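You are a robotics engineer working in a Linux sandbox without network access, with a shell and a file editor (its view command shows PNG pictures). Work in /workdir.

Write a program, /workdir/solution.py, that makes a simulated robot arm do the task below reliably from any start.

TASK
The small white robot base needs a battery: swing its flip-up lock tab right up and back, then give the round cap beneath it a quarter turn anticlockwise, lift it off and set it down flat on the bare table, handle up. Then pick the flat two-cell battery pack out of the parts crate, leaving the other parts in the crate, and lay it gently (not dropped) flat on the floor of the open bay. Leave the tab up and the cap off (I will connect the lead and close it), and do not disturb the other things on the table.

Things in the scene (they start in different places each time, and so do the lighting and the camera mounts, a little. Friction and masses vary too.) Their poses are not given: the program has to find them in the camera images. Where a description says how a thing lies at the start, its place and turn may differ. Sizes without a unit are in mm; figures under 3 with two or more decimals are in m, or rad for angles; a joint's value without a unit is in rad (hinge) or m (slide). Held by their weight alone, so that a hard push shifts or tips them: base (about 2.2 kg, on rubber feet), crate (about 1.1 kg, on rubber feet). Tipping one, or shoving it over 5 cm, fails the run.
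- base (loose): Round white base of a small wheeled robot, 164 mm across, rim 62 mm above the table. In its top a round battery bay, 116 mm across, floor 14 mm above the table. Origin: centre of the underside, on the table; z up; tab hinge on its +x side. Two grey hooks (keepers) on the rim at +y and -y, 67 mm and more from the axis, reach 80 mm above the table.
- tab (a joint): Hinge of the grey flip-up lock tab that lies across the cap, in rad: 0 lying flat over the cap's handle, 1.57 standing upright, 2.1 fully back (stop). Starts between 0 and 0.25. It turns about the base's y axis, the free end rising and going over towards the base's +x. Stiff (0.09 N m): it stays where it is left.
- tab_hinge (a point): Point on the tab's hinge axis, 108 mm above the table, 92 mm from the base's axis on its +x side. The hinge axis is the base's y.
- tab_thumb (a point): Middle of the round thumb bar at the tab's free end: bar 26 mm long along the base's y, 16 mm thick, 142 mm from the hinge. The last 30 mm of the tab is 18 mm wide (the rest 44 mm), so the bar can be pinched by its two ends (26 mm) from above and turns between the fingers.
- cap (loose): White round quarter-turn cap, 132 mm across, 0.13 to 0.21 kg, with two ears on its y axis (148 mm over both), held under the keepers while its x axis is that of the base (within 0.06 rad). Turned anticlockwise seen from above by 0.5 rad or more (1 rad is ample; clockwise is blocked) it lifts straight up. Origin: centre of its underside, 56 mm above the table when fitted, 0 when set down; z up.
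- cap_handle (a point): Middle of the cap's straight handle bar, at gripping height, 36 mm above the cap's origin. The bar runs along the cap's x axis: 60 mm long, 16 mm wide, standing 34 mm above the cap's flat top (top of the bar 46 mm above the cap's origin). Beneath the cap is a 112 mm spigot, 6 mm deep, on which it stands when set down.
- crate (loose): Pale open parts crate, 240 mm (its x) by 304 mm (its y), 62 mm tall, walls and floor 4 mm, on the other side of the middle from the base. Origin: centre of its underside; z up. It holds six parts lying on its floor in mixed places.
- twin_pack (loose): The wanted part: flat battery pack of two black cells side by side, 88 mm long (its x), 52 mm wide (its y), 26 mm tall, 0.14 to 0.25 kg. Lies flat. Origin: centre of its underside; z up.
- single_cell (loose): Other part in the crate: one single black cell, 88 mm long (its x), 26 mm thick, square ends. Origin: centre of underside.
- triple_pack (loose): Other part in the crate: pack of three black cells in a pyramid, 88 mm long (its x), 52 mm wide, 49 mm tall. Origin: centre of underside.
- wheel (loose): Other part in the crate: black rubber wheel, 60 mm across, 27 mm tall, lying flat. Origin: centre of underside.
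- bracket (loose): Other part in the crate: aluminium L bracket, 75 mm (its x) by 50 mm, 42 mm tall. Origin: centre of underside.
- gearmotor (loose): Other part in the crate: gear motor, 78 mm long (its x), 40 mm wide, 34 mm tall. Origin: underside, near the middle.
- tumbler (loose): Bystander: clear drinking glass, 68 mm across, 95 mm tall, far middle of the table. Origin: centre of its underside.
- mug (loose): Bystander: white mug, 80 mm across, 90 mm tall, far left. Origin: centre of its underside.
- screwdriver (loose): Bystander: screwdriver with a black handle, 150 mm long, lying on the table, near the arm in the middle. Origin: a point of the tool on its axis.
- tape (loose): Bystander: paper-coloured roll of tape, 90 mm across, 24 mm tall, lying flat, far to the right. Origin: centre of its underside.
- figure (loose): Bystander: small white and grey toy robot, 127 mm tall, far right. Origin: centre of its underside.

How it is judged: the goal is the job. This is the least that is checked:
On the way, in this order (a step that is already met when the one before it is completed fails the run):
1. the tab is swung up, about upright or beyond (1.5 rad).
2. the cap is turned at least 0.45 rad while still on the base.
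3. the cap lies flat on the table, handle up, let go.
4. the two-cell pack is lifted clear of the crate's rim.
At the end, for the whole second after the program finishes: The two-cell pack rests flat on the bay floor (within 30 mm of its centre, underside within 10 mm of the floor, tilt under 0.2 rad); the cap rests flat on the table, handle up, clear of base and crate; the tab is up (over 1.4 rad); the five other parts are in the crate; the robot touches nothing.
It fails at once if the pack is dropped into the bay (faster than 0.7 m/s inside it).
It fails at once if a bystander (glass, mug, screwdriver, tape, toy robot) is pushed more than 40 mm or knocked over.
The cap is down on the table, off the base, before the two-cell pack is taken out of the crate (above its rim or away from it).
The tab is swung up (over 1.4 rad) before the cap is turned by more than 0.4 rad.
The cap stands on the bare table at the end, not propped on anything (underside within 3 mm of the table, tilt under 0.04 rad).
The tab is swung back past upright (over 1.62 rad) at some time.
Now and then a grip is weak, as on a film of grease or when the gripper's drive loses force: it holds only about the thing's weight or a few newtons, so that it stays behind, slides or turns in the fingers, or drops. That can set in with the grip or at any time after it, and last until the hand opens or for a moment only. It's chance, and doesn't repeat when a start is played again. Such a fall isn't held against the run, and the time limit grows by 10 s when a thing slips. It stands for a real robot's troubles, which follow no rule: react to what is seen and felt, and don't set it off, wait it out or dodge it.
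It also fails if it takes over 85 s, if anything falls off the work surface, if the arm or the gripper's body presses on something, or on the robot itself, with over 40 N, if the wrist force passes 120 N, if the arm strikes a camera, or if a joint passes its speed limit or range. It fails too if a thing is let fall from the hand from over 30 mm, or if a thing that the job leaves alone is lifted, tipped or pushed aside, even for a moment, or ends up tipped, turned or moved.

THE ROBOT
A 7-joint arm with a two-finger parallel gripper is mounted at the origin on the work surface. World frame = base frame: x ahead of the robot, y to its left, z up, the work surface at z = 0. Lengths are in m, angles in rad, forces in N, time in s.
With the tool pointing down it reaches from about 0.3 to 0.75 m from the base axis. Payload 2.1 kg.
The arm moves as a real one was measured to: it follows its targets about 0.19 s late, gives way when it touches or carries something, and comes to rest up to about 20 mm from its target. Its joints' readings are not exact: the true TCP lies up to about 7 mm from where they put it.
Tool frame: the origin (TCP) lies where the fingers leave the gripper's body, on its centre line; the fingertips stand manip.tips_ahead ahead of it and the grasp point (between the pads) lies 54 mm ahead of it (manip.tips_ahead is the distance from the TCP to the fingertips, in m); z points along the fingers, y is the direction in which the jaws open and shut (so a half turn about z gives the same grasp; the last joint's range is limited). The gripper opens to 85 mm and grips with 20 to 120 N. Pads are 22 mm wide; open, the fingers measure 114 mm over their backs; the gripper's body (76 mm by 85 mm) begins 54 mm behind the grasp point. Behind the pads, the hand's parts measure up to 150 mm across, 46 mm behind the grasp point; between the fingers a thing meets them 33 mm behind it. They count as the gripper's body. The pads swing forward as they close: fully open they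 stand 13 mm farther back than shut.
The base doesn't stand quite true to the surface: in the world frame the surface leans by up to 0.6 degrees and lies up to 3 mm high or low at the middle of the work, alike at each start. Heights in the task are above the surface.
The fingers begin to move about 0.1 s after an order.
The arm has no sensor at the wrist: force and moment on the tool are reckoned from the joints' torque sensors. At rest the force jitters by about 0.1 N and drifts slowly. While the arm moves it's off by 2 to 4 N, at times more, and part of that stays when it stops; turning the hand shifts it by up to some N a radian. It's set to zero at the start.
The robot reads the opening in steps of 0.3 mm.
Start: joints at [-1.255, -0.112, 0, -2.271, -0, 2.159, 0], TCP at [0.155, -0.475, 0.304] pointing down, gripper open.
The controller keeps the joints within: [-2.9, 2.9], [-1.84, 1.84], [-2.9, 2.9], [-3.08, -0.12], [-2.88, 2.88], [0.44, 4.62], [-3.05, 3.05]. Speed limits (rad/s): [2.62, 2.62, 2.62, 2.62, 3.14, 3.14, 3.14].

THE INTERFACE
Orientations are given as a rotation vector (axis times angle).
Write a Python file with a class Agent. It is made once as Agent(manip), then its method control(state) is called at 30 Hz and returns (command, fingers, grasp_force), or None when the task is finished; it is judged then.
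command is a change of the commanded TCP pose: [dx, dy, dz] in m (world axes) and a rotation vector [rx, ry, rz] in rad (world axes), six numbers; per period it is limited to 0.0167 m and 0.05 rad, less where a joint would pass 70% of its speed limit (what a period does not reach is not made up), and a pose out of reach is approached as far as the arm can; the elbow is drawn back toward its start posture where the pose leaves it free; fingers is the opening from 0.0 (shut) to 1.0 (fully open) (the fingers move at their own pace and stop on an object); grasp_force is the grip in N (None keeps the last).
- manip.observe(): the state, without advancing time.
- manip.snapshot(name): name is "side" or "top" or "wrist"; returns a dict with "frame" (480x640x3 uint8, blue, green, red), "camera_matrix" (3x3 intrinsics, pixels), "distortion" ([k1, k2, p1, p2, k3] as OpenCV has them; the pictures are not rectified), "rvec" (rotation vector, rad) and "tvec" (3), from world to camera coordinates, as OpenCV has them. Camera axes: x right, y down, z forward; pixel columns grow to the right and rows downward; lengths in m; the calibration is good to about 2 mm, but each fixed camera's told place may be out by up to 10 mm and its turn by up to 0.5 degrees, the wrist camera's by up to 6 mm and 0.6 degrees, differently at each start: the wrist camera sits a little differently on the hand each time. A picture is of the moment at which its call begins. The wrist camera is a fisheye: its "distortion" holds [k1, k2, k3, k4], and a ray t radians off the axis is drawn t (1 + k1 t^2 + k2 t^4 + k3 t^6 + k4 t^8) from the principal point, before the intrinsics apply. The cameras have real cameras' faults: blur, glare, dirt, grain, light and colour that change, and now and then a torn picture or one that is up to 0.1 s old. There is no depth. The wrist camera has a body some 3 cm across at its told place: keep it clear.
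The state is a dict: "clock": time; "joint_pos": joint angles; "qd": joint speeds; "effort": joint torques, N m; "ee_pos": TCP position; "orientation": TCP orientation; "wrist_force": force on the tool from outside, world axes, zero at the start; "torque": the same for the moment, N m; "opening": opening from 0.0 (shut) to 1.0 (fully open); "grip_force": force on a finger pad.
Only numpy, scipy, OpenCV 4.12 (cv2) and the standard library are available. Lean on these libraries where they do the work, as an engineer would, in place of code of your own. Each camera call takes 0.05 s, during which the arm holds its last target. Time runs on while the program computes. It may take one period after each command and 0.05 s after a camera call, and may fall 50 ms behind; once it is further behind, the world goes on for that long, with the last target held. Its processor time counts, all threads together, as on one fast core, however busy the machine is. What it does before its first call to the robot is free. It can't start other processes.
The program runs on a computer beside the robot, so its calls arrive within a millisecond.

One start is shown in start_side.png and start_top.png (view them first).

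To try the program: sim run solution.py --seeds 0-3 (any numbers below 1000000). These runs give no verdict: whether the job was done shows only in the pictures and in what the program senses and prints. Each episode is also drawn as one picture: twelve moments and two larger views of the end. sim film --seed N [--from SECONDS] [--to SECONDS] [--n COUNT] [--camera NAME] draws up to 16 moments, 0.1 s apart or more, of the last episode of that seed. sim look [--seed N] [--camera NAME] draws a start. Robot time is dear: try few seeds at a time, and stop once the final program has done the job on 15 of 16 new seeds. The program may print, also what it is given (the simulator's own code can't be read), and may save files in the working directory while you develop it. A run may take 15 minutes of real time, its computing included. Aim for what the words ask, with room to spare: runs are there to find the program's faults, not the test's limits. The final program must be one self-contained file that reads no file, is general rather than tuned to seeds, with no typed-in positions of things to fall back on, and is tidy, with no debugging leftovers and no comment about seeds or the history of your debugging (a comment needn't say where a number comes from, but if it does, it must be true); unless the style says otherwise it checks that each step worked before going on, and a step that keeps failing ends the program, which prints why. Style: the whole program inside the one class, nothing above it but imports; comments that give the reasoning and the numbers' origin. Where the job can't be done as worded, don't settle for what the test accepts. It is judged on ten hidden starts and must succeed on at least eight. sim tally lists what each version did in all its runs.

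View /workdir/start_side.png

View /workdir/start_top.png

```bash
cd /workdir; ls -la; sim --help; sim run --help; sim look --help; sim film --help; nproc; python3 -c "import cv2,scipy,numpy;print(cv2.__version__,scipy.__version__,numpy.__version__)"
```

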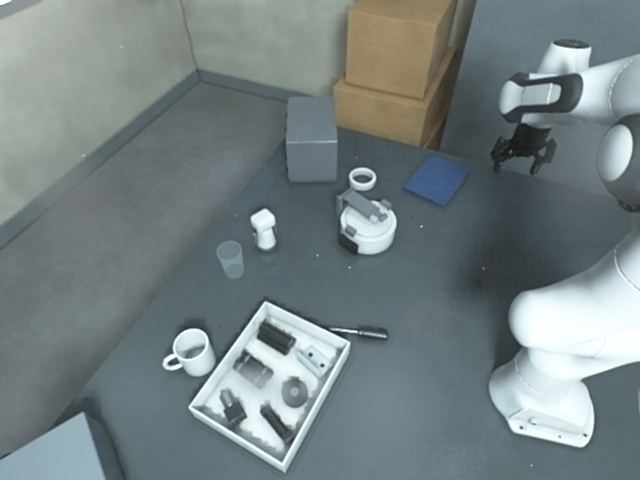

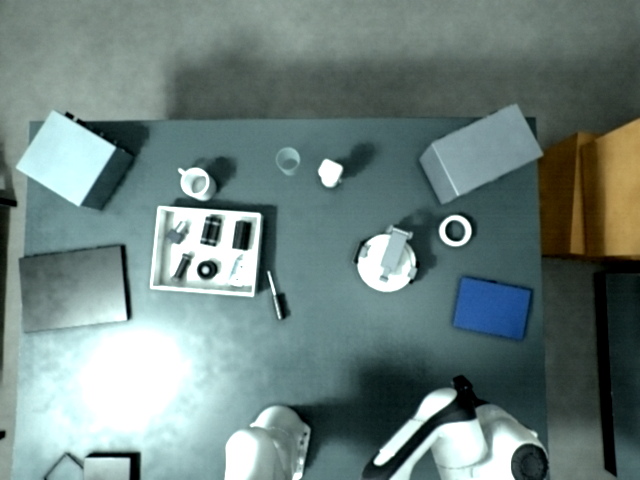

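```text
total 688
drwxr-xr-x  3 agent agent   4096 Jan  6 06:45 .
drwxr-xr-x 23 root  root    4096 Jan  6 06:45 ..
drwxr-xr-x  2 agent agent   4096 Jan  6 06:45 pics
-rw-r--r--  1 agent agent 344069 Jan  1  1970 start_side.png
-rw-r--r--  1 agent agent 343187 Jan  1  1970 start_top.png
usage: sim [-h] {run,look,film,tally} ...

positional arguments:
  {run,look,film,tally}

options:
  -h, --help            show this help message and exit
usage: sim run [-h] [--seeds SEEDS] [--film] program

positional arguments:
  program

options:
  -h, --help     show this help message and exit
  --seeds SEEDS
  --film
usage: sim look [-h] [--seed SEED] [--camera CAMERA]

options:
  -h, --help       show this help message and exit
  --seed SEED
  --camera CAMERA
usage: sim film [-h] [--seed SEED] [--from START] [--to STOP] [--n N]
                [--camera CAMERA]

options:
  -h, --help       show this help message and exit
  --seed SEED
  --from START
  --to STOP
  --n N
  --camera CAMERA
4
4.12.0 1.16.1 2.3.5
```

```bash
cd /workdir; for s in 1 2 3; do sim look --seed $s --camera top; done; sim look --seed 1 --camera wrist; ls pics; python3 -c "import matplotlib; print('mpl')"; pip list 2>/dev/null
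mkdir -p d; cat > probe.py <<'E'
import numpy as np, cv2, pickle
from scipy.spatial.transform import Rotation as R
class Agent:
    def __init__(s,m):
        s.m=m; print([a for a in dir(m) if not a.startswith('_')], m.tips_ahead); st=m.observe(); print(st)
        for n in ('top','side','wrist'):
            d=m.snapshot(n); print(n,{k:v for k,v in d.items() if k!='frame'})
            Rc=R.from_rotvec(np.ravel(d['rvec'])); p=-Rc.inv().apply(np.ravel(d['tvec'])); print('pos',p)
            if n=='wrist':
                Rt=R.from_rotvec(st['orientation']); print(Rt.as_matrix(), Rt.inv().apply(p-st['ee_pos']), (Rt.inv()*Rc.inv()).as_matrix())
            cv2.imwrite(f'd/p_{n}.png',d['frame'])
    def control(s,st): return None
E
sim run probe.py --seeds 0
```

```text
picture: /workdir/pics/look_1.png
picture: /workdir/pics/look_2.png
picture: /workdir/pics/look_3.png
picture: /workdir/pics/look_4.png
look_1.png
look_2.png
look_3.png
look_4.png
seed 0: ran (1.45 s)
  peaks (forces smoothed over 0.04 s; joint_speed as a share of its limit): {'wrist_N': 0.05, 'joint_speed': 0.0}
  printed:
    ['PlanningError', 'observe', 'snapshot', 'tips_ahead'] 0.0726
    {'clock': 0.0, 'joint_pos': array([-1.25500483e+00, -1.07395283e-01,  9.54733421e-06, -2.27087056e+00,
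           -1.71916802e-07,  2.15928941e+00,  9.44508349e-06]), 'qd': array([-1.45896087e-03, -5.44192643e-04, -1.14073915e-03,  5.44698897e-05,
            7.77426324e-04,  1.82049325e-03,  4.66047032e-05]), 'effort': array([-7.11444855e-03, -2.73842247e+01, -9.82574953e-02,  2.32802271e+01,
            6.61036098e-01,  2.53044940e+00, -8.25764271e-02]), 'ee_pos': array([ 0.1552496 , -0.47515363,  0.3017887 ]), 'orientation': array([-2.54111586,  1.84306179,  0.0053195 ]), 'wrist_force': array([0., 0., 0.]), 'torque': array([-0.00168062, -0.00108709, -0.00252793]), 'grip_force': 0.0, 'opening': 0.9985011709601873}
    top {'camera_matrix': array([[426.42666667,   0.        , 319.5       ],
           [  0.        , 426.42666667, 239.5       ],
           [  0.        ,   0.        ,   1.        ]]), 'distortion': array([-0.05,  0.06,  0.  ,  0.  ,  0.  ]), 'rvec': array([ 2.16802659, -2.19054302,  0.08353835]), 'tvec': array([-0.14713532,  0.59249241,  1.24654581])}
    pos [ 0.48988925 -0.15655814  1.28921316]
    side {'camera_matrix': array([[426.16,   0.  , 319.5 ],
           [  0.  , 426.16, 239.5 ],
           [  0.  ,   0.  ,   1.  ]]), 'distortion': array([-0.05,  0.06,  0.  ,  0.  ,  0.  ]), 'rvec': array([ 0.64423016, -2.75427271,  1.00319206]), 'tvec': array([0.45421954, 0.36900013, 0.97566675])}
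    pos [0.2709346  0.51253933 0.97892796]
    wrist {'camera_matrix': array([[419.3,   0. , 319.5],
           [  0. , 419. , 239.5],
           [  0. ,   0. ,   1. ]]), 'distortion': array([-0.012,  0.   ,  0.   ,  0.   ]), 'rvec': array([-2.80416959, -0.44616236, -0.06929931]), 'tvec': array([-0.00738284, -0.51494361,  0.22805883])}
    pos [ 0.1380418  -0.39950219  0.37225626]
    [[ 3.10566336e-01 -9.50550818e-01 -1.30114271e-03]
     [-9.50542492e-01 -3.10569061e-01  3.97849281e-03]
     [-4.18585426e-03  1.20550045e-06 -9.99991239e-01]] [-0.07754904 -0.00713802 -0.07014357] [[ 1.48271138e-04  9.52519987e-01  3.04476030e-01]
     [-9.99999876e-01  2.86244880e-04 -4.08514423e-04]
     [-4.76272858e-04 -3.04475932e-01  9.52519911e-01]]
1 run
Traceback (most recent call last):
  File "<string>", line 1, in <module>
    import matplotlib; print('mpl')
    ^^^^^^^^^^^^^^^^^
ModuleNotFoundError: No module named 'matplotlib'
```

View /workdir/pics/look_1.png

View /workdir/pics/look_2.png

View /workdir/pics/look_3.png

View /workdir/pics/look_4.png

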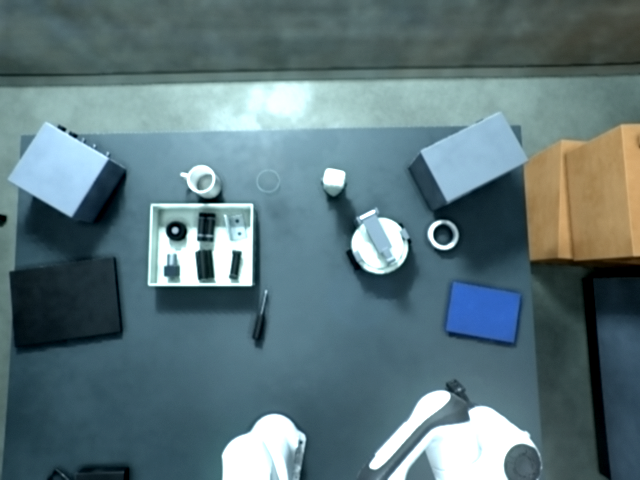

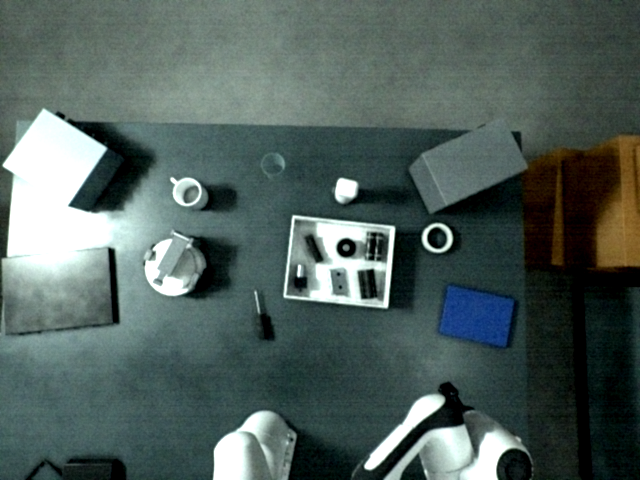

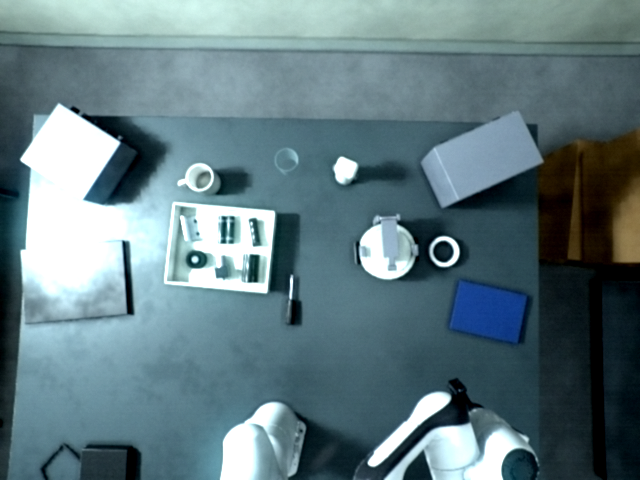

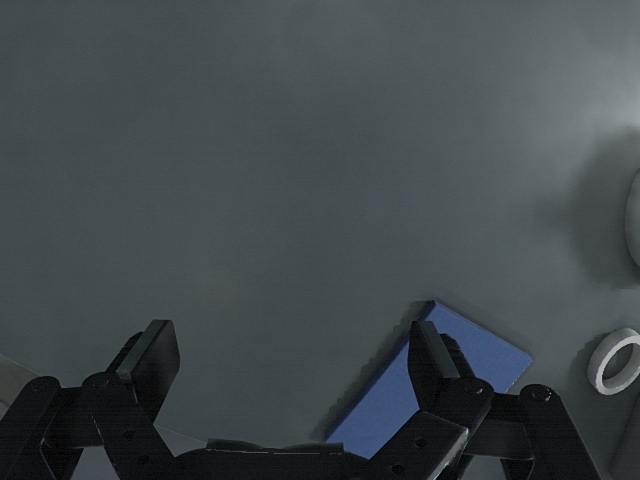

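```bash
cd /workdir; cat > survey.py <<'E'
import numpy as np, cv2, pickle, time, os
from scipy.spatial.transform import Rotation as R
def down(yaw): return R.from_euler('z',yaw)*R.from_euler('x',np.pi)
class Agent:
    def __init__(s,m):
        s.m=m; s.st=m.observe(); s.p=s.st['ee_pos'].copy(); s.r=R.from_rotvec(s.st['orientation']); s.g=s.run(); s.shots=[]; s.log=[]; s.f=1.0
    def snap(s,n):
        d=s.m.snapshot(n); d['st']=s.m.observe(); d['name']=n; s.shots.append(d)
    def move(s,p,r,T,wait=.7):
        p0,r0=s.p.copy(),s.r; w=(r*r0.inv()).as_rotvec(); n=int(T*30)
        for i in range(1,n+1+int(wait*30)):
            u=min(i/n,1); u=u*u*(3-2*u)
            q=p0+u*(np.array(p)-p0); rr=R.from_rotvec(w*u)*r0
            c=np.r_[q-s.p,(rr*s.r.inv()).as_rotvec()]; s.p=q; s.r=rr
            s.log.append((q,rr.as_rotvec(),s.st))
            yield c
    def run(s):
        s.snap('top'); s.snap('side'); s.snap('wrist')
        yield from s.move([.5,-.24,.30],down(0),2); s.snap('wrist')
        yield from s.move([.5,-.24,.24],down(0),.6); s.snap('wrist')
        yield from s.move([.5,-.24,.24],down(-1.57),1.8); s.snap('wrist')
        yield from s.move([.5,.26,.30],down(0),2.2); s.snap('wrist')
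        yield from s.move([.5,.26,.24],down(0),.6); s.snap('wrist')
        s.f=0.0
        yield from s.move([.5,.26,.24],down(1.57),1.8); s.snap('wrist')
        k=len([f for f in os.listdir('d') if f.startswith('sv')])
        pickle.dump((s.shots,s.log),open(f'd/sv{time.time():.0f}_{os.getpid()}.pk','wb')); print(os.getpid())
    def control(s,st):
        s.st=st
        c=next(s.g,None)
        return None if c is None else (c,s.f,40)
E
sim run survey.py --seeds 1-2; ls d pics
```

```text
seed 1: ran (14.95 s)
  peaks (forces smoothed over 0.04 s; joint_speed as a share of its limit): {'wrist_N': 1.06, 'joint_speed': 0.41}
  printed:
    1282
seed 2: ran (14.95 s)
  peaks (forces smoothed over 0.04 s; joint_speed as a share of its limit): {'wrist_N': 1.06, 'joint_speed': 0.41}
  printed:
    1283
seed 1 drawn, picture: /workdir/pics/film_3_1.png
seed 2 drawn, picture: /workdir/pics/film_3_2.png
2 run
d:
p_side.png
p_top.png
p_wrist.png
sv1799218063_1283.pk
sv1799218064_1282.pk

pics:
film_3_1.png
film_3_2.png
look_1.png
look_2.png
look_3.png
look_4.png
```

```bash
cd /workdir; mv d/sv*1282.pk d/s1.pk; mv d/sv*1283.pk d/s2.pk; cat > v.py <<'E'
import pickle,cv2,numpy as np
from scipy.spatial.transform import Rotation as R
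np.set_printoptions(precision=4,suppress=True,linewidth=200)
for k in (1,2):
    sh,log=pickle.load(open(f'd/s{k}.pk','rb'))
    f=[s['frame'] for s in sh[3:]]
    cv2.imwrite(f'd/m{k}.png',np.vstack([np.hstack(f[:3]),np.hstack(f[3:])]))
    for s in sh[2:]:
        Rc=R.from_rotvec(np.ravel(s['rvec'])); p=-Rc.inv().apply(np.ravel(s['tvec']));Rt=R.from_rotvec(s['st']['orientation'])
        print(Rt.inv().apply(p-s['st']['ee_pos']),(Rt.inv()*Rc.inv()).as_rotvec())
for q,r,st in log[::5]:
    print(f"{st['clock']:.2f}",q,(st['ee_pos']-q)*1000,(R.from_rotvec(st['orientation'])*R.from_rotvec(r).inv()).as_rotvec(),st['wrist_force'].round(1),st['torque'].round(2),round(st['opening'],3),round(st['joint_pos'][6],2))
E
python3 v.py
```

View /workdir/d/m1.png

View /workdir/d/m2.png

```text
[-0.0775 -0.0071 -0.0701] [-0.2425  0.2432 -1.5569]
[-0.0776 -0.0071 -0.0702] [-0.2425  0.2433 -1.5567]
[-0.0775 -0.0072 -0.0702] [-0.2423  0.2435 -1.5569]
[-0.0776 -0.0071 -0.0701] [-0.2424  0.2432 -1.5569]
[-0.0775 -0.007  -0.0702] [-0.2422  0.2432 -1.5566]
[-0.0776 -0.0072 -0.0702] [-0.242   0.2433 -1.5569]
[-0.0776 -0.0072 -0.0702] [-0.2426  0.2435 -1.5567]
[-0.0776 -0.0071 -0.0701] [-0.2424  0.2431 -1.5569]
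[-0.0776 -0.0071 -0.0701] [-0.2424  0.2433 -1.5567]
[-0.0775 -0.0072 -0.0702] [-0.2423  0.2435 -1.5569]
[-0.0776 -0.0071 -0.0701] [-0.2424  0.2432 -1.5569]
[-0.0775 -0.007  -0.0702] [-0.2422  0.2433 -1.5567]
[-0.0776 -0.0072 -0.0702] [-0.242   0.2433 -1.5569]
[-0.0776 -0.0071 -0.0701] [-0.2426  0.2435 -1.5567]
0.00 [ 0.1555 -0.475   0.3018] [-0.2841 -0.1938  0.0015] [ 0.     0.    -0.001] [0. 0. 0.] [ 0.  0. -0.] 0.999 0.0
0.32 [ 0.1649 -0.4686  0.3017] [-9.6596 -6.5874  0.0535] [ 0.0001  0.0001 -0.0352] [ 0.  -0.2 -0.1] [ 0.01 -0.01  0.01] 0.999 -0.0
0.48 [ 0.1858 -0.4543  0.3016] [-27.2366 -19.4143  -0.2242] [ 0.0009  0.0009 -0.0989] [-0.7 -0.5 -0.1] [-0.03  0.08  0.01] 0.999 -0.01
0.65 [ 0.2157 -0.4339  0.3015] [-39.7802 -31.6037  -2.4677] [ 0.0052  0.0052 -0.1487] [-1.4 -0.9 -0.3] [-0.03  0.02 -0.  ] 0.999 -0.03
0.82 [ 0.2524 -0.4089  0.3013] [-46.0815 -39.7596  -4.7579] [ 0.0085  0.012  -0.1831] [ 0.4 -1.3 -0.9] [ 0.03 -0.    0.09] 0.999 -0.05
0.98 [ 0.2934 -0.381   0.3011] [-49.6688 -43.304   -4.7287] [ 0.0083  0.015  -0.206 ] [ 0.6 -1.1 -0.1] [0.02 0.03 0.09] 0.999 -0.09
1.15 [ 0.3362 -0.3517  0.3008] [-51.8042 -43.3996  -3.4874] [ 0.0063  0.0148 -0.2182] [-0.2 -0.4 -0.1] [ 0.01 -0.01  0.  ] 0.999 -0.14
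1.32 [ 0.3786 -0.3228  0.3006] [-53.5702 -39.59    -3.2688] [ 0.0046  0.016  -0.2192] [ 0.3 -1.1 -0. ] [ 0.02 -0.02  0.05] 0.999 -0.19
1.48 [ 0.4182 -0.2958  0.3004] [-56.2073 -31.673   -2.4053] [-0.0006  0.0175 -0.209 ] [ 0.2 -0.2 -0.4] [0.06 0.02 0.02] 0.999 -0.24
1.65 [ 0.4525 -0.2724  0.3002] [-53.9679 -24.2207   0.4413] [-0.0059  0.0112 -0.1881] [-0.1  0.8  0.2] [ 0.03  0.01 -0.03] 0.999 -0.29
1.82 [ 0.4791 -0.2543  0.3001] [-45.7713 -17.0013   1.3171] [-0.0026  0.0023 -0.1568] [ 0.2  1.1 -1.9] [ 0.17 -0.03 -0.02] 0.999 -0.34
1.98 [ 0.4956 -0.243   0.3   ] [-32.8229  -8.9931   0.1027] [ 0.0039 -0.0047 -0.1133] [ 1.1  0.9 -0.2] [0.05 0.06 0.04] 0.999 -0.38
2.15 [ 0.5  -0.24  0.3 ] [-16.1662  -0.0323  -1.7707] [ 0.0059 -0.0083 -0.0577] [-0.1  0.7  0.5] [-0.03  0.01 -0.05] 0.999 -0.41
2.32 [ 0.5  -0.24  0.3 ] [-5.498   5.0372 -3.399 ] [ 0.0077 -0.01   -0.0255] [-0.3  1.1  0.9] [-0.08  0.02 -0.05] 0.999 -0.42
2.48 [ 0.5  -0.24  0.3 ] [-3.6472  4.4019 -3.8591] [ 0.0083 -0.0105 -0.0187] [ 0.2  0.6 -1.4] [0.1  0.07 0.01] 0.999 -0.43
2.65 [ 0.5  -0.24  0.3 ] [-4.0949  2.7245 -3.5525] [ 0.0075 -0.011  -0.018 ] [ 0.3  0.5 -0.5] [0.01 0.09 0.02] 0.999 -0.43
2.82 [ 0.5  -0.24  0.3 ] [-4.097   2.5244 -3.5144] [ 0.0069 -0.0108 -0.0177] [0.5 0.2 0.5] [-0.05  0.1   0.04] 0.999 -0.43
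3.03 [ 0.5    -0.24    0.2887] [-3.9453  2.8452  7.7298] [ 0.0065 -0.0105 -0.017 ] [ 0.3  0.3 -0.5] [0.04 0.09 0.02] 0.999 -0.43
3.20 [ 0.5   -0.24   0.265] [-4.0852  3.0306 28.4667] [ 0.0093 -0.0059 -0.0168] [-0.2  0.5  1. ] [-0.03  0.07 -0.01] 0.999 -0.43
3.37 [ 0.5    -0.24    0.2444] [-3.127   2.3769 34.0295] [ 0.014   0.0005 -0.0149] [0.7 1.2 0.7] [-0.06  0.08  0.03] 0.999 -0.43
3.53 [ 0.5  -0.24  0.24] [-2.3857  1.6358 13.4737] [ 0.0177  0.0041 -0.0122] [-0.4  0.4 -0.4] [-0.05  0.05 -0.04] 0.999 -0.43
3.70 [ 0.5  -0.24  0.24] [-2.0535  1.4724 -2.2885] [ 0.023   0.0105 -0.0113] [ 0.   0.7 -0.4] [-0.08  0.04 -0.01] 0.999 -0.43
3.87 [ 0.5  -0.24  0.24] [-1.7627  1.4129 -3.9364] [ 0.0226  0.0112 -0.0111] [-0.7  1.1  1. ] [-0.15  0.03 -0.07] 0.999 -0.43
4.03 [ 0.5  -0.24  0.24] [-1.617   1.5405 -4.0154] [ 0.0214  0.0115 -0.0105] [-0.3  0.8  1.1] [-0.13  0.05 -0.02] 0.999 -0.43
4.20 [ 0.5  -0.24  0.24] [-1.6325  1.4583 -4.0983] [ 0.0203  0.012  -0.0089] [-0.6  0.8  1.7] [-0.19  0.03 -0.04] 0.999 -0.43
4.42 [ 0.5  -0.24  0.24] [-1.7107  1.2734 -4.1875] [0.0195 0.0121 0.0432] [1.1 1.1 2.1] [-0.19  0.09  0.07] 0.999 -0.43
4.58 [ 0.5  -0.24  0.24] [-2.253   0.0911 -4.2757] [0.019  0.0117 0.1402] [0.2 1.7 1.4] [-0.18  0.07  0.  ] 0.999 -0.42
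4.75 [ 0.5  -0.24  0.24] [-2.6171 -0.8186 -4.3685] [0.0178 0.0118 0.2139] [-0.1  1.2 -0.7] [-0.    0.04 -0.01] 0.999 -0.33
4.92 [ 0.5  -0.24  0.24] [-2.3839 -0.5841 -4.4411] [0.0163 0.0121 0.2656] [-0.   0.5 -0.1] [-0.01  0.03 -0.02] 0.999 -0.18
5.08 [ 0.5  -0.24  0.24] [-2.1413 -0.3172 -4.4995] [0.0145 0.0127 0.2967] [ 1.   0.5 -0.6] [0.03 0.03 0.05] 0.999 0.0
5.25 [ 0.5  -0.24  0.24] [-2.101  -0.3429 -4.5761] [0.0127 0.0138 0.3076] [ 0.3  0.1 -0.9] [ 0.06 -0.02  0.02] 0.999 0.21
5.42 [ 0.5  -0.24  0.24] [-2.1657 -0.4568 -4.6458] [0.0109 0.0152 0.2983] [-0.2  0.9  0.7] [-0.06  0.04 -0.05] 0.999 0.42
5.58 [ 0.5  -0.24  0.24] [-2.2213 -0.5454 -4.7006] [0.0091 0.0165 0.269 ] [-0.7  0.1 -0.5] [ 0.02 -0.09 -0.02] 0.999 0.63
5.75 [ 0.5  -0.24  0.24] [-2.2727 -0.6388 -4.7382] [0.0073 0.0176 0.2198] [-0.8 -0.7 -0.6] [ 0.03 -0.1   0.02] 0.999 0.81
5.92 [ 0.5  -0.24  0.24] [-2.3457 -0.7855 -4.7506] [0.0055 0.0185 0.1504] [-1.1  0.5 -0. ] [-0.02 -0.08 -0.04] 0.999 0.96
6.08 [ 0.5  -0.24  0.24] [-2.4284 -0.9511 -4.7675] [0.004  0.0191 0.0676] [ 0.3  0.6 -0.5] [-0.04 -0.05 -0.06] 0.999 1.06
6.25 [ 0.5  -0.24  0.24] [-2.5331 -1.1598 -4.7709] [0.0034 0.0194 0.0313] [ 1.3 -1.2 -0.2] [0.04 0.   0.07] 0.999 1.1
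6.42 [ 0.5  -0.24  0.24] [-2.6717 -1.4604 -4.7634] [0.0033 0.0194 0.0236] [ 1.  -1.4 -0.6] [ 0.04 -0.04  0.09] 0.999 1.1
6.58 [ 0.5  -0.24  0.24] [-2.7147 -1.5517 -4.7599] [0.0032 0.0194 0.0221] [ 0.1 -1.7 -0.7] [ 0.05 -0.08  0.12] 0.999 1.1
6.75 [ 0.5    -0.2397  0.24  ] [-2.7147 -1.8936 -4.7994] [0.0032 0.0194 0.0207] [ 0.1 -1.6 -0.7] [ 0.05 -0.09  0.11] 0.999 1.1
6.97 [ 0.5    -0.2284  0.2414] [ -2.6476 -13.0489  -6.1588] [ 0.0029  0.0195 -0.0146] [ 0.  -1.7 -0.4] [ 0.02 -0.05  0.11] 0.999 1.1
7.13 [ 0.5    -0.203   0.2444] [ -0.3853 -33.7271  -9.0313] [ 0.0019  0.0193 -0.0848] [ 0.  -1.   0.2] [-0.08  0.01  0.02] 0.999 1.1
7.30 [ 0.5    -0.1661  0.2489] [  4.504  -51.7182 -12.1966] [ 0.0017  0.0192 -0.1524] [ 0.3 -2.3 -0.5] [-0.04 -0.06  0.11] 0.999 1.09
7.47 [ 0.5    -0.1204  0.2544] [  8.2505 -62.4462 -14.2711] [ 0.0023  0.0191 -0.1958] [-0.1 -1.  -0.6] [-0.05 -0.08  0.02] 0.999 1.05
7.63 [ 0.5    -0.0684  0.2606] [ 10.1685 -68.8922 -14.5744] [-0.0003  0.0159 -0.2245] [-0.5 -0.7 -1.4] [ 0.   -0.15  0.  ] 0.999 1.0
7.80 [ 0.5    -0.0127  0.2673] [ 10.6629 -72.4504 -14.2273] [-0.0057  0.0088 -0.241 ] [-0.1 -0.9 -0.5] [ 0.03 -0.05  0.04] 0.999 0.94
7.97 [0.5    0.044  0.2741] [ 10.4235 -72.9344 -13.9333] [-0.0098 -0.0023 -0.2471] [ 2. -1. -1.] [0.1  0.01 0.13] 0.999 0.88
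8.13 [0.5    0.0991 0.2807] [  8.7164 -70.1691 -13.8544] [-0.0093 -0.0113 -0.2434] [ 0.4  0.1 -0.7] [ 0.09 -0.05  0.01] 0.999 0.81
8.30 [0.5    0.1501 0.2868] [  2.9648 -65.3868 -15.3576] [-0.0094 -0.0162 -0.2293] [-0.1  1.5 -1.4] [ 0.08 -0.   -0.05] 0.999 0.74
8.47 [0.5    0.1943 0.2921] [ -3.0651 -58.3822 -12.3425] [-0.0075 -0.0218 -0.2057] [-1.   0.1 -0.4] [ 0.1   0.03 -0.05] 0.999 0.68
8.63 [0.5    0.229  0.2963] [ -7.2271 -47.7494  -6.6037] [-0.0008 -0.0263 -0.1718] [ 0.9 -0.5  0.2] [0.1  0.13 0.11] 0.999 0.62
8.80 [0.5    0.2518 0.299 ] [ -8.8005 -33.0103  -3.6351] [ 0.0083 -0.0243 -0.127 ] [0.9 0.1 1.2] [0.01 0.17 0.1 ] 0.999 0.57
8.97 [0.5  0.26 0.3 ] [ -8.0339 -15.0566  -2.7264] [ 0.0115 -0.0211 -0.0696] [ 0.1  1.1 -0. ] [0.05 0.09 0.01] 0.999 0.54
9.13 [0.5  0.26 0.3 ] [-6.6189 -1.0504 -2.9021] [ 0.0132 -0.0175 -0.0277] [-0.9 -0.3 -0.5] [ 0.14  0.05 -0.05] 0.999 0.52
9.30 [0.5  0.26 0.3 ] [-4.938   0.9884 -3.6432] [ 0.0137 -0.0153 -0.0178] [-0.4  0.1 -0.6] [ 0.06  0.06 -0.03] 0.999 0.52
9.47 [0.5  0.26 0.3 ] [-3.6242 -0.8337 -3.661 ] [ 0.0126 -0.0154 -0.0166] [-0.6  0.   0.3] [-0.05  0.05 -0.04] 0.999 0.51
9.63 [0.5  0.26 0.3 ] [-3.3159 -1.1474 -3.5926] [ 0.0117 -0.0159 -0.016 ] [-1.1 -0.   0.9] [-0.07  0.04 -0.09] 0.999 0.51
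9.85 [0.5    0.26   0.2924] [-3.4573 -0.7617  3.8869] [ 0.0106 -0.0163 -0.0152] [-1.1  0.3  0.5] [-0.04  0.04 -0.09] 0.999 0.51
10.02 [0.5  0.26 0.27] [-3.6034 -0.7425 24.5237] [ 0.0091 -0.0135 -0.0151] [-1.1  0.5  0.7] [-0.04  0.04 -0.08] 0.999 0.51
10.18 [0.5    0.26   0.2476] [-4.1936 -0.9188 34.7929] [ 0.0035  0.0032 -0.0143] [-0.8 -0.1  0.8] [ 0.02  0.05 -0.05] 0.999 0.51
10.35 [0.5  0.26 0.24] [-3.1861 -0.7703 18.8248] [ 0.0024  0.0108 -0.0114] [-0.5  0.6 -0.7] [ 0.03  0.02 -0.04] 0.999 0.51
10.52 [0.5  0.26 0.24] [-2.7989 -0.6545 -0.065 ] [ 0.001   0.0193 -0.01  ] [-0.6  1.  -0.2] [-0.11  0.02 -0.05] 0.999 0.51
10.68 [0.5  0.26 0.24] [-2.4988 -0.4884 -3.572 ] [-0.0004  0.021  -0.01  ] [0.6 1.1 0.1] [-0.03  0.06  0.05] 0.999 0.51
10.85 [0.5  0.26 0.24] [-2.4684 -0.2148 -3.6713] [-0.0016  0.0197 -0.0093] [ 0.5  0.2 -0.2] [0.03 0.05 0.04] 0.999 0.51
11.02 [0.5  0.26 0.24] [-2.4173 -0.2617 -3.8119] [-0.003   0.019  -0.0092] [ 0.6 -0.5 -0.2] [0.06 0.06 0.05] 0.999 0.51
11.23 [0.5  0.26 0.24] [-2.2899 -0.4144 -3.9494] [-0.0049  0.0181 -0.0471] [0.4 0.2 0.1] [0.   0.06 0.04] 0.961 0.51
11.40 [0.5  0.26 0.24] [-2.3767 -0.2199 -4.0285] [-0.0064  0.0174 -0.127 ] [-0.6  0.8  0.3] [-0.03  0.01 -0.06] 0.692 0.49
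11.57 [0.5  0.26 0.24] [-2.3274 -0.2307 -4.0472] [-0.0074  0.0168 -0.1982] [-1.1  1.5 -0.9] [ 0.02  0.01 -0.06] 0.393 0.4
11.73 [0.5  0.26 0.24] [-2.1576 -0.4454 -4.0295] [-0.0077  0.0164 -0.2519] [ 0.1  1.6 -0.3] [-0.03  0.06  0.03] 0.083 0.27
11.90 [0.5  0.26 0.24] [-2.1457 -0.4401 -4.0275] [-0.008   0.0162 -0.2859] [-0.3  0.6  0.6] [-0.05  0.02  0.  ] 0.0 0.09
12.07 [0.5  0.26 0.24] [-2.1466 -0.4386 -4.0272] [-0.0081  0.0161 -0.3001] [ 0.   0.9 -0.6] [-0.01  0.09  0.04] 0.0 -0.12
12.23 [0.5  0.26 0.24] [-2.1444 -0.4377 -4.0271] [-0.0081  0.0162 -0.2943] [-0.4  1.4  0.4] [-0.08  0.03  0.06] 0.0 -0.33
12.40 [0.5  0.26 0.24] [-2.1419 -0.4411 -4.0209] [-0.0078  0.0163 -0.2687] [-1.1  0.9 -0. ] [-0.06  0.03  0.02] 0.0 -0.54
12.57 [0.5  0.26 0.24] [-2.1397 -0.4393 -4.0248] [-0.0075  0.0164 -0.223 ] [-1.8  0.4 -0.3] [-0.05  0.02 -0.02] 0.0 -0.73
12.73 [0.5  0.26 0.24] [-2.1509 -0.4334 -4.0342] [-0.0069  0.0167 -0.1573] [-0.6  1.1 -0.3] [-0.09  0.06  0.08] 0.0 -0.89
12.90 [0.5  0.26 0.24] [-2.1445 -0.4397 -4.0282] [-0.0062  0.0169 -0.0732] [-1.4  0.5 -0.5] [-0.07  0.05  0.02] 0.0 -1.0
13.07 [0.5  0.26 0.24] [-2.1481 -0.4433 -4.0294] [-0.0058  0.017  -0.0257] [-0.8  1.  -0.8] [-0.09  0.08  0.07] 0.0 -1.04
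13.23 [0.5  0.26 0.24] [-2.1398 -0.4468 -4.0255] [-0.0057  0.0171 -0.0148] [-2.4  0.4 -0. ] [-0.06 -0.04  0.01] 0.0 -1.06
13.40 [0.5  0.26 0.24] [-1.9585 -0.8095 -4.0704] [-0.0062  0.0169 -0.0125] [-2.2 -0.2  0.5] [-0.06 -0.05 -0.02] 0.0 -1.06
13.57 [0.5  0.26 0.24] [-1.8209 -1.1143 -4.1699] [-0.0073  0.0165 -0.0118] [-2.8  0.4  0.2] [-0.06 -0.05 -0.  ] 0.0 -1.06
```

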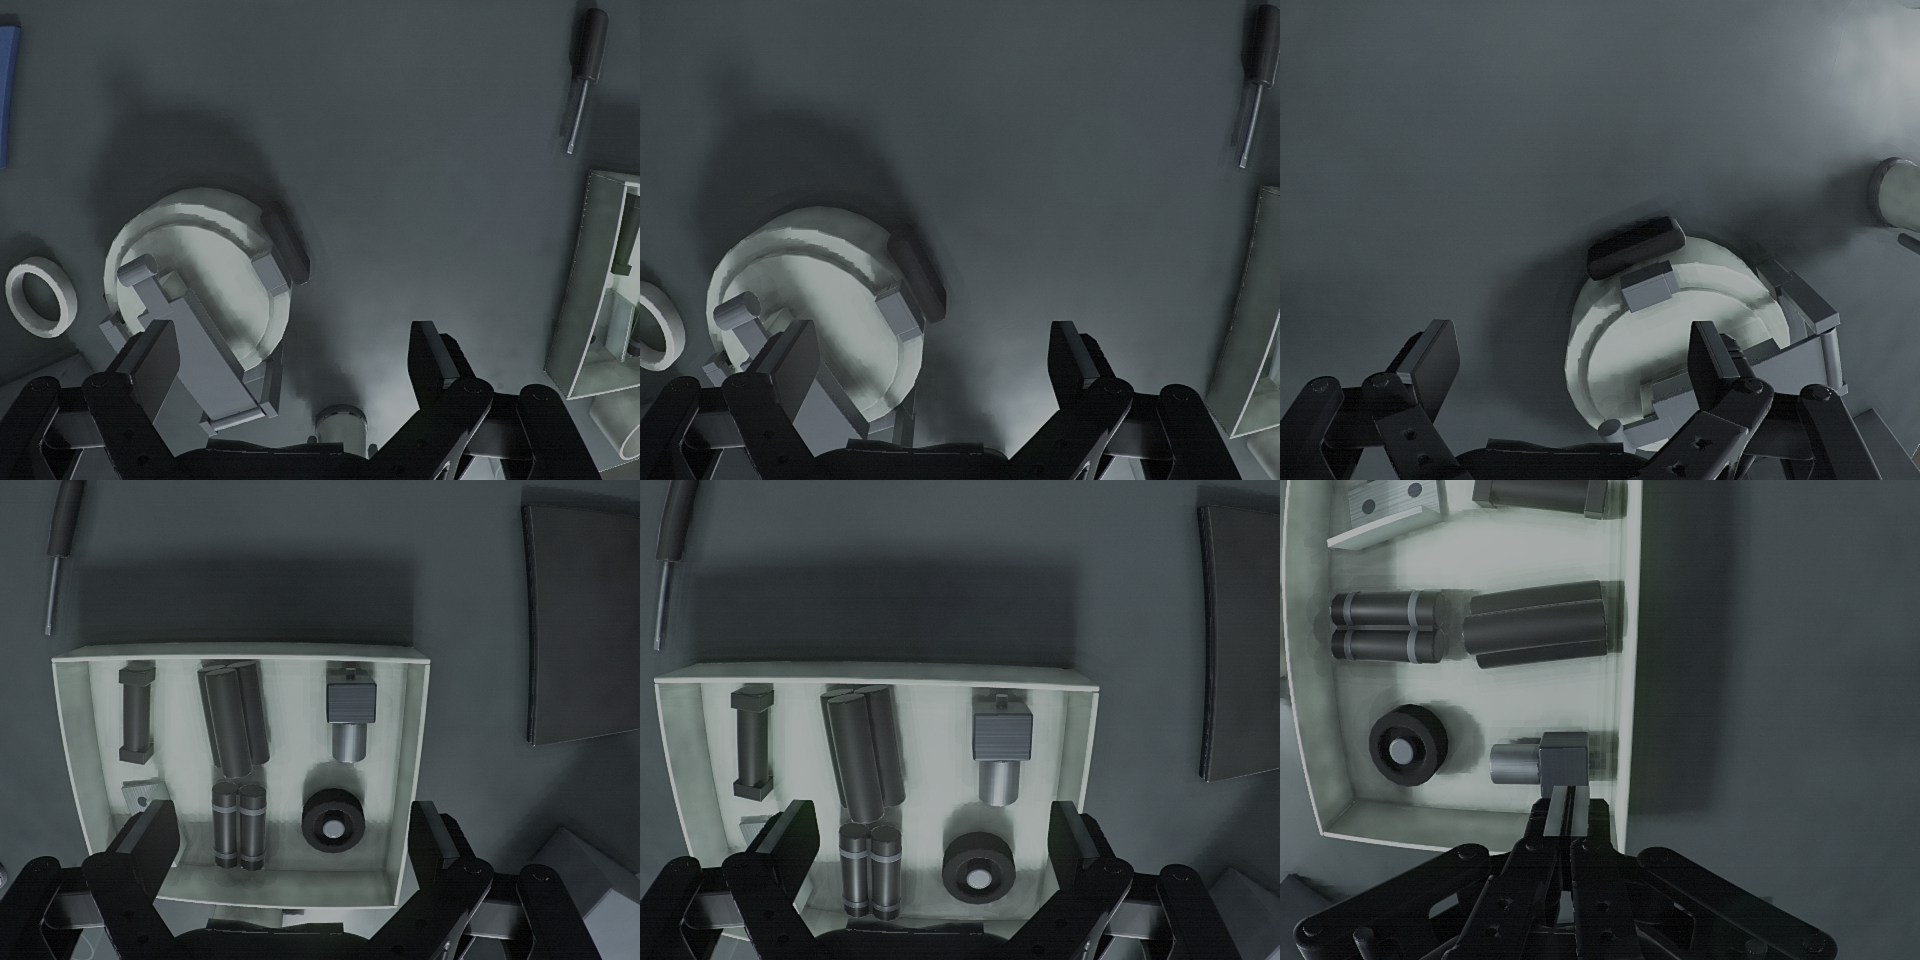

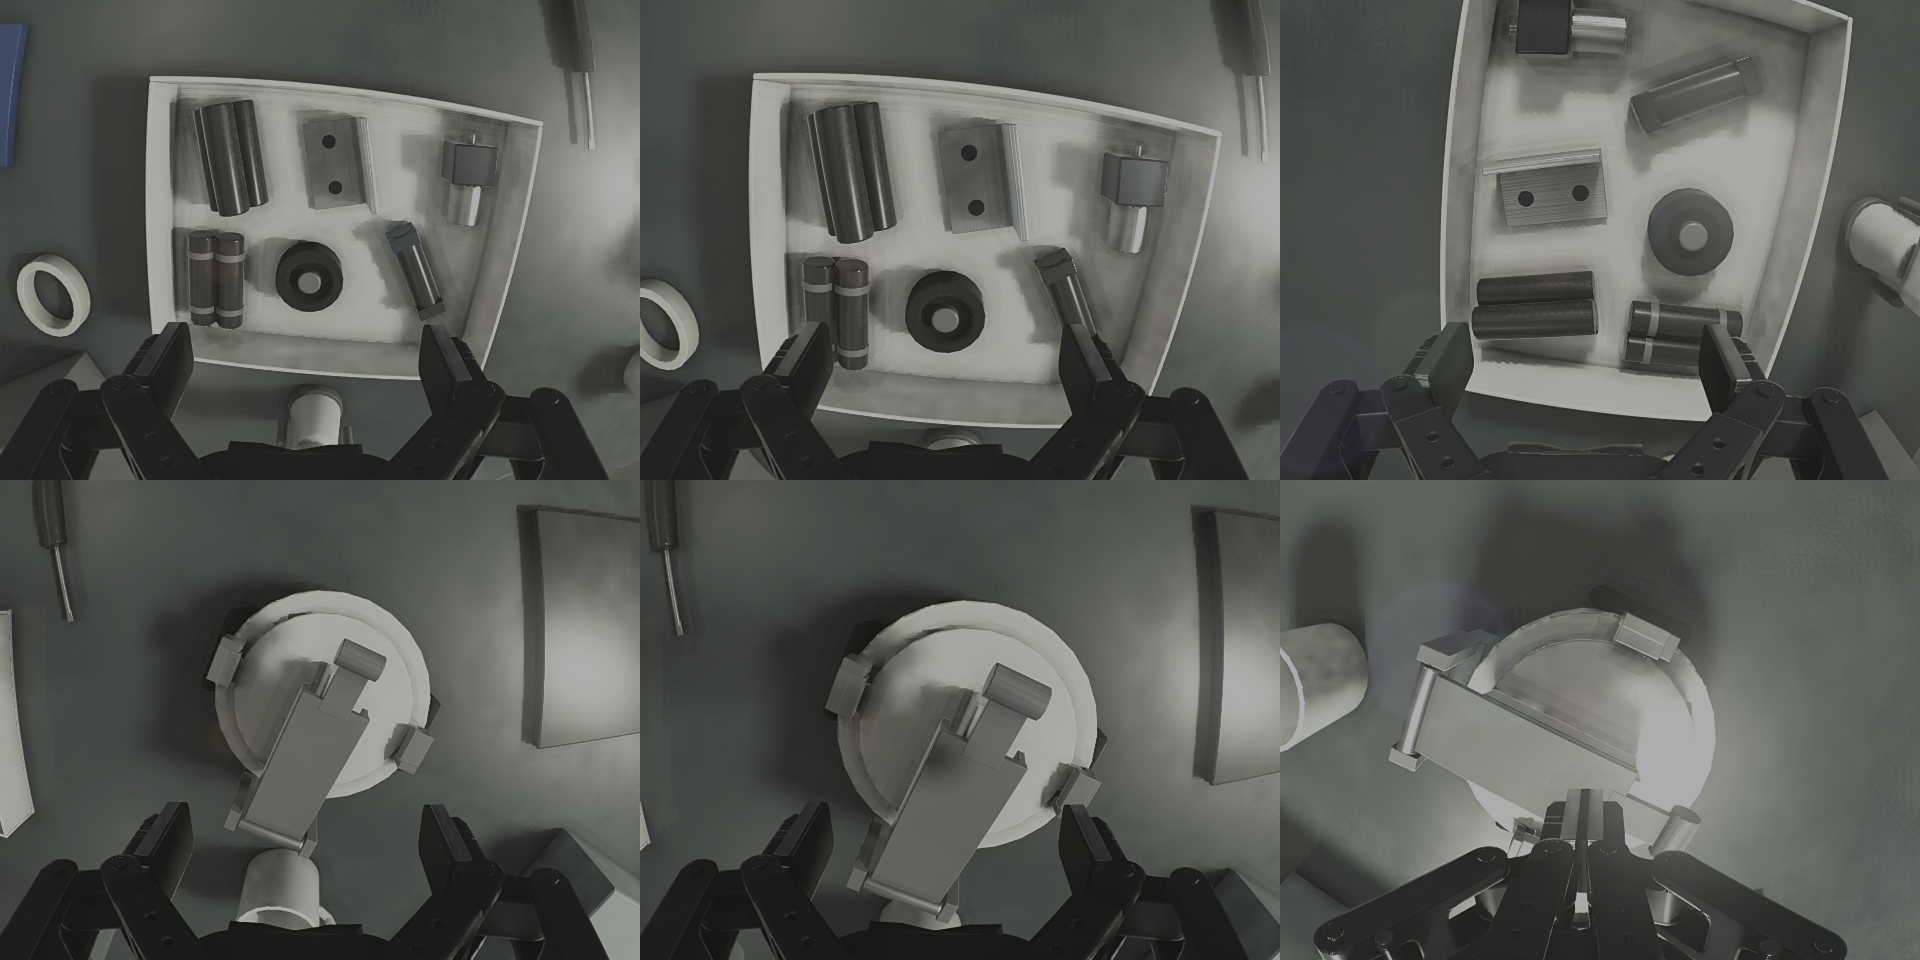

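```bash
cd /workdir; cat > v.py <<'E'
import pickle,cv2,numpy as np
s1,_=pickle.load(open('d/s1.pk','rb'));s2,_=pickle.load(open('d/s2.pk','rb'))
def z(s,x,y,w,h,k): return cv2.resize(cv2.convertScaleAbs(s['frame'][y:y+h,x:x+w],alpha=1.4),None,fx=k,fy=k,interpolation=cv2.INTER_CUBIC)
cv2.imwrite('d/a.png',np.hstack([z(s2[7],160,100,330,370,3),z(s2[8],100,100,330,370,3)]))
cv2.imwrite('d/b.png',np.vstack([np.hstack([z(s2[3],100,290,400,130,4)]),z(s1[7],100,290,400,130,4),np.hstack([z(s1[8],200,280,200,100,4),z(s2[8],200,280,200,100,4)])]))
E
python3 v.py
```

View /workdir/d/a.png

View /workdir/d/b.png

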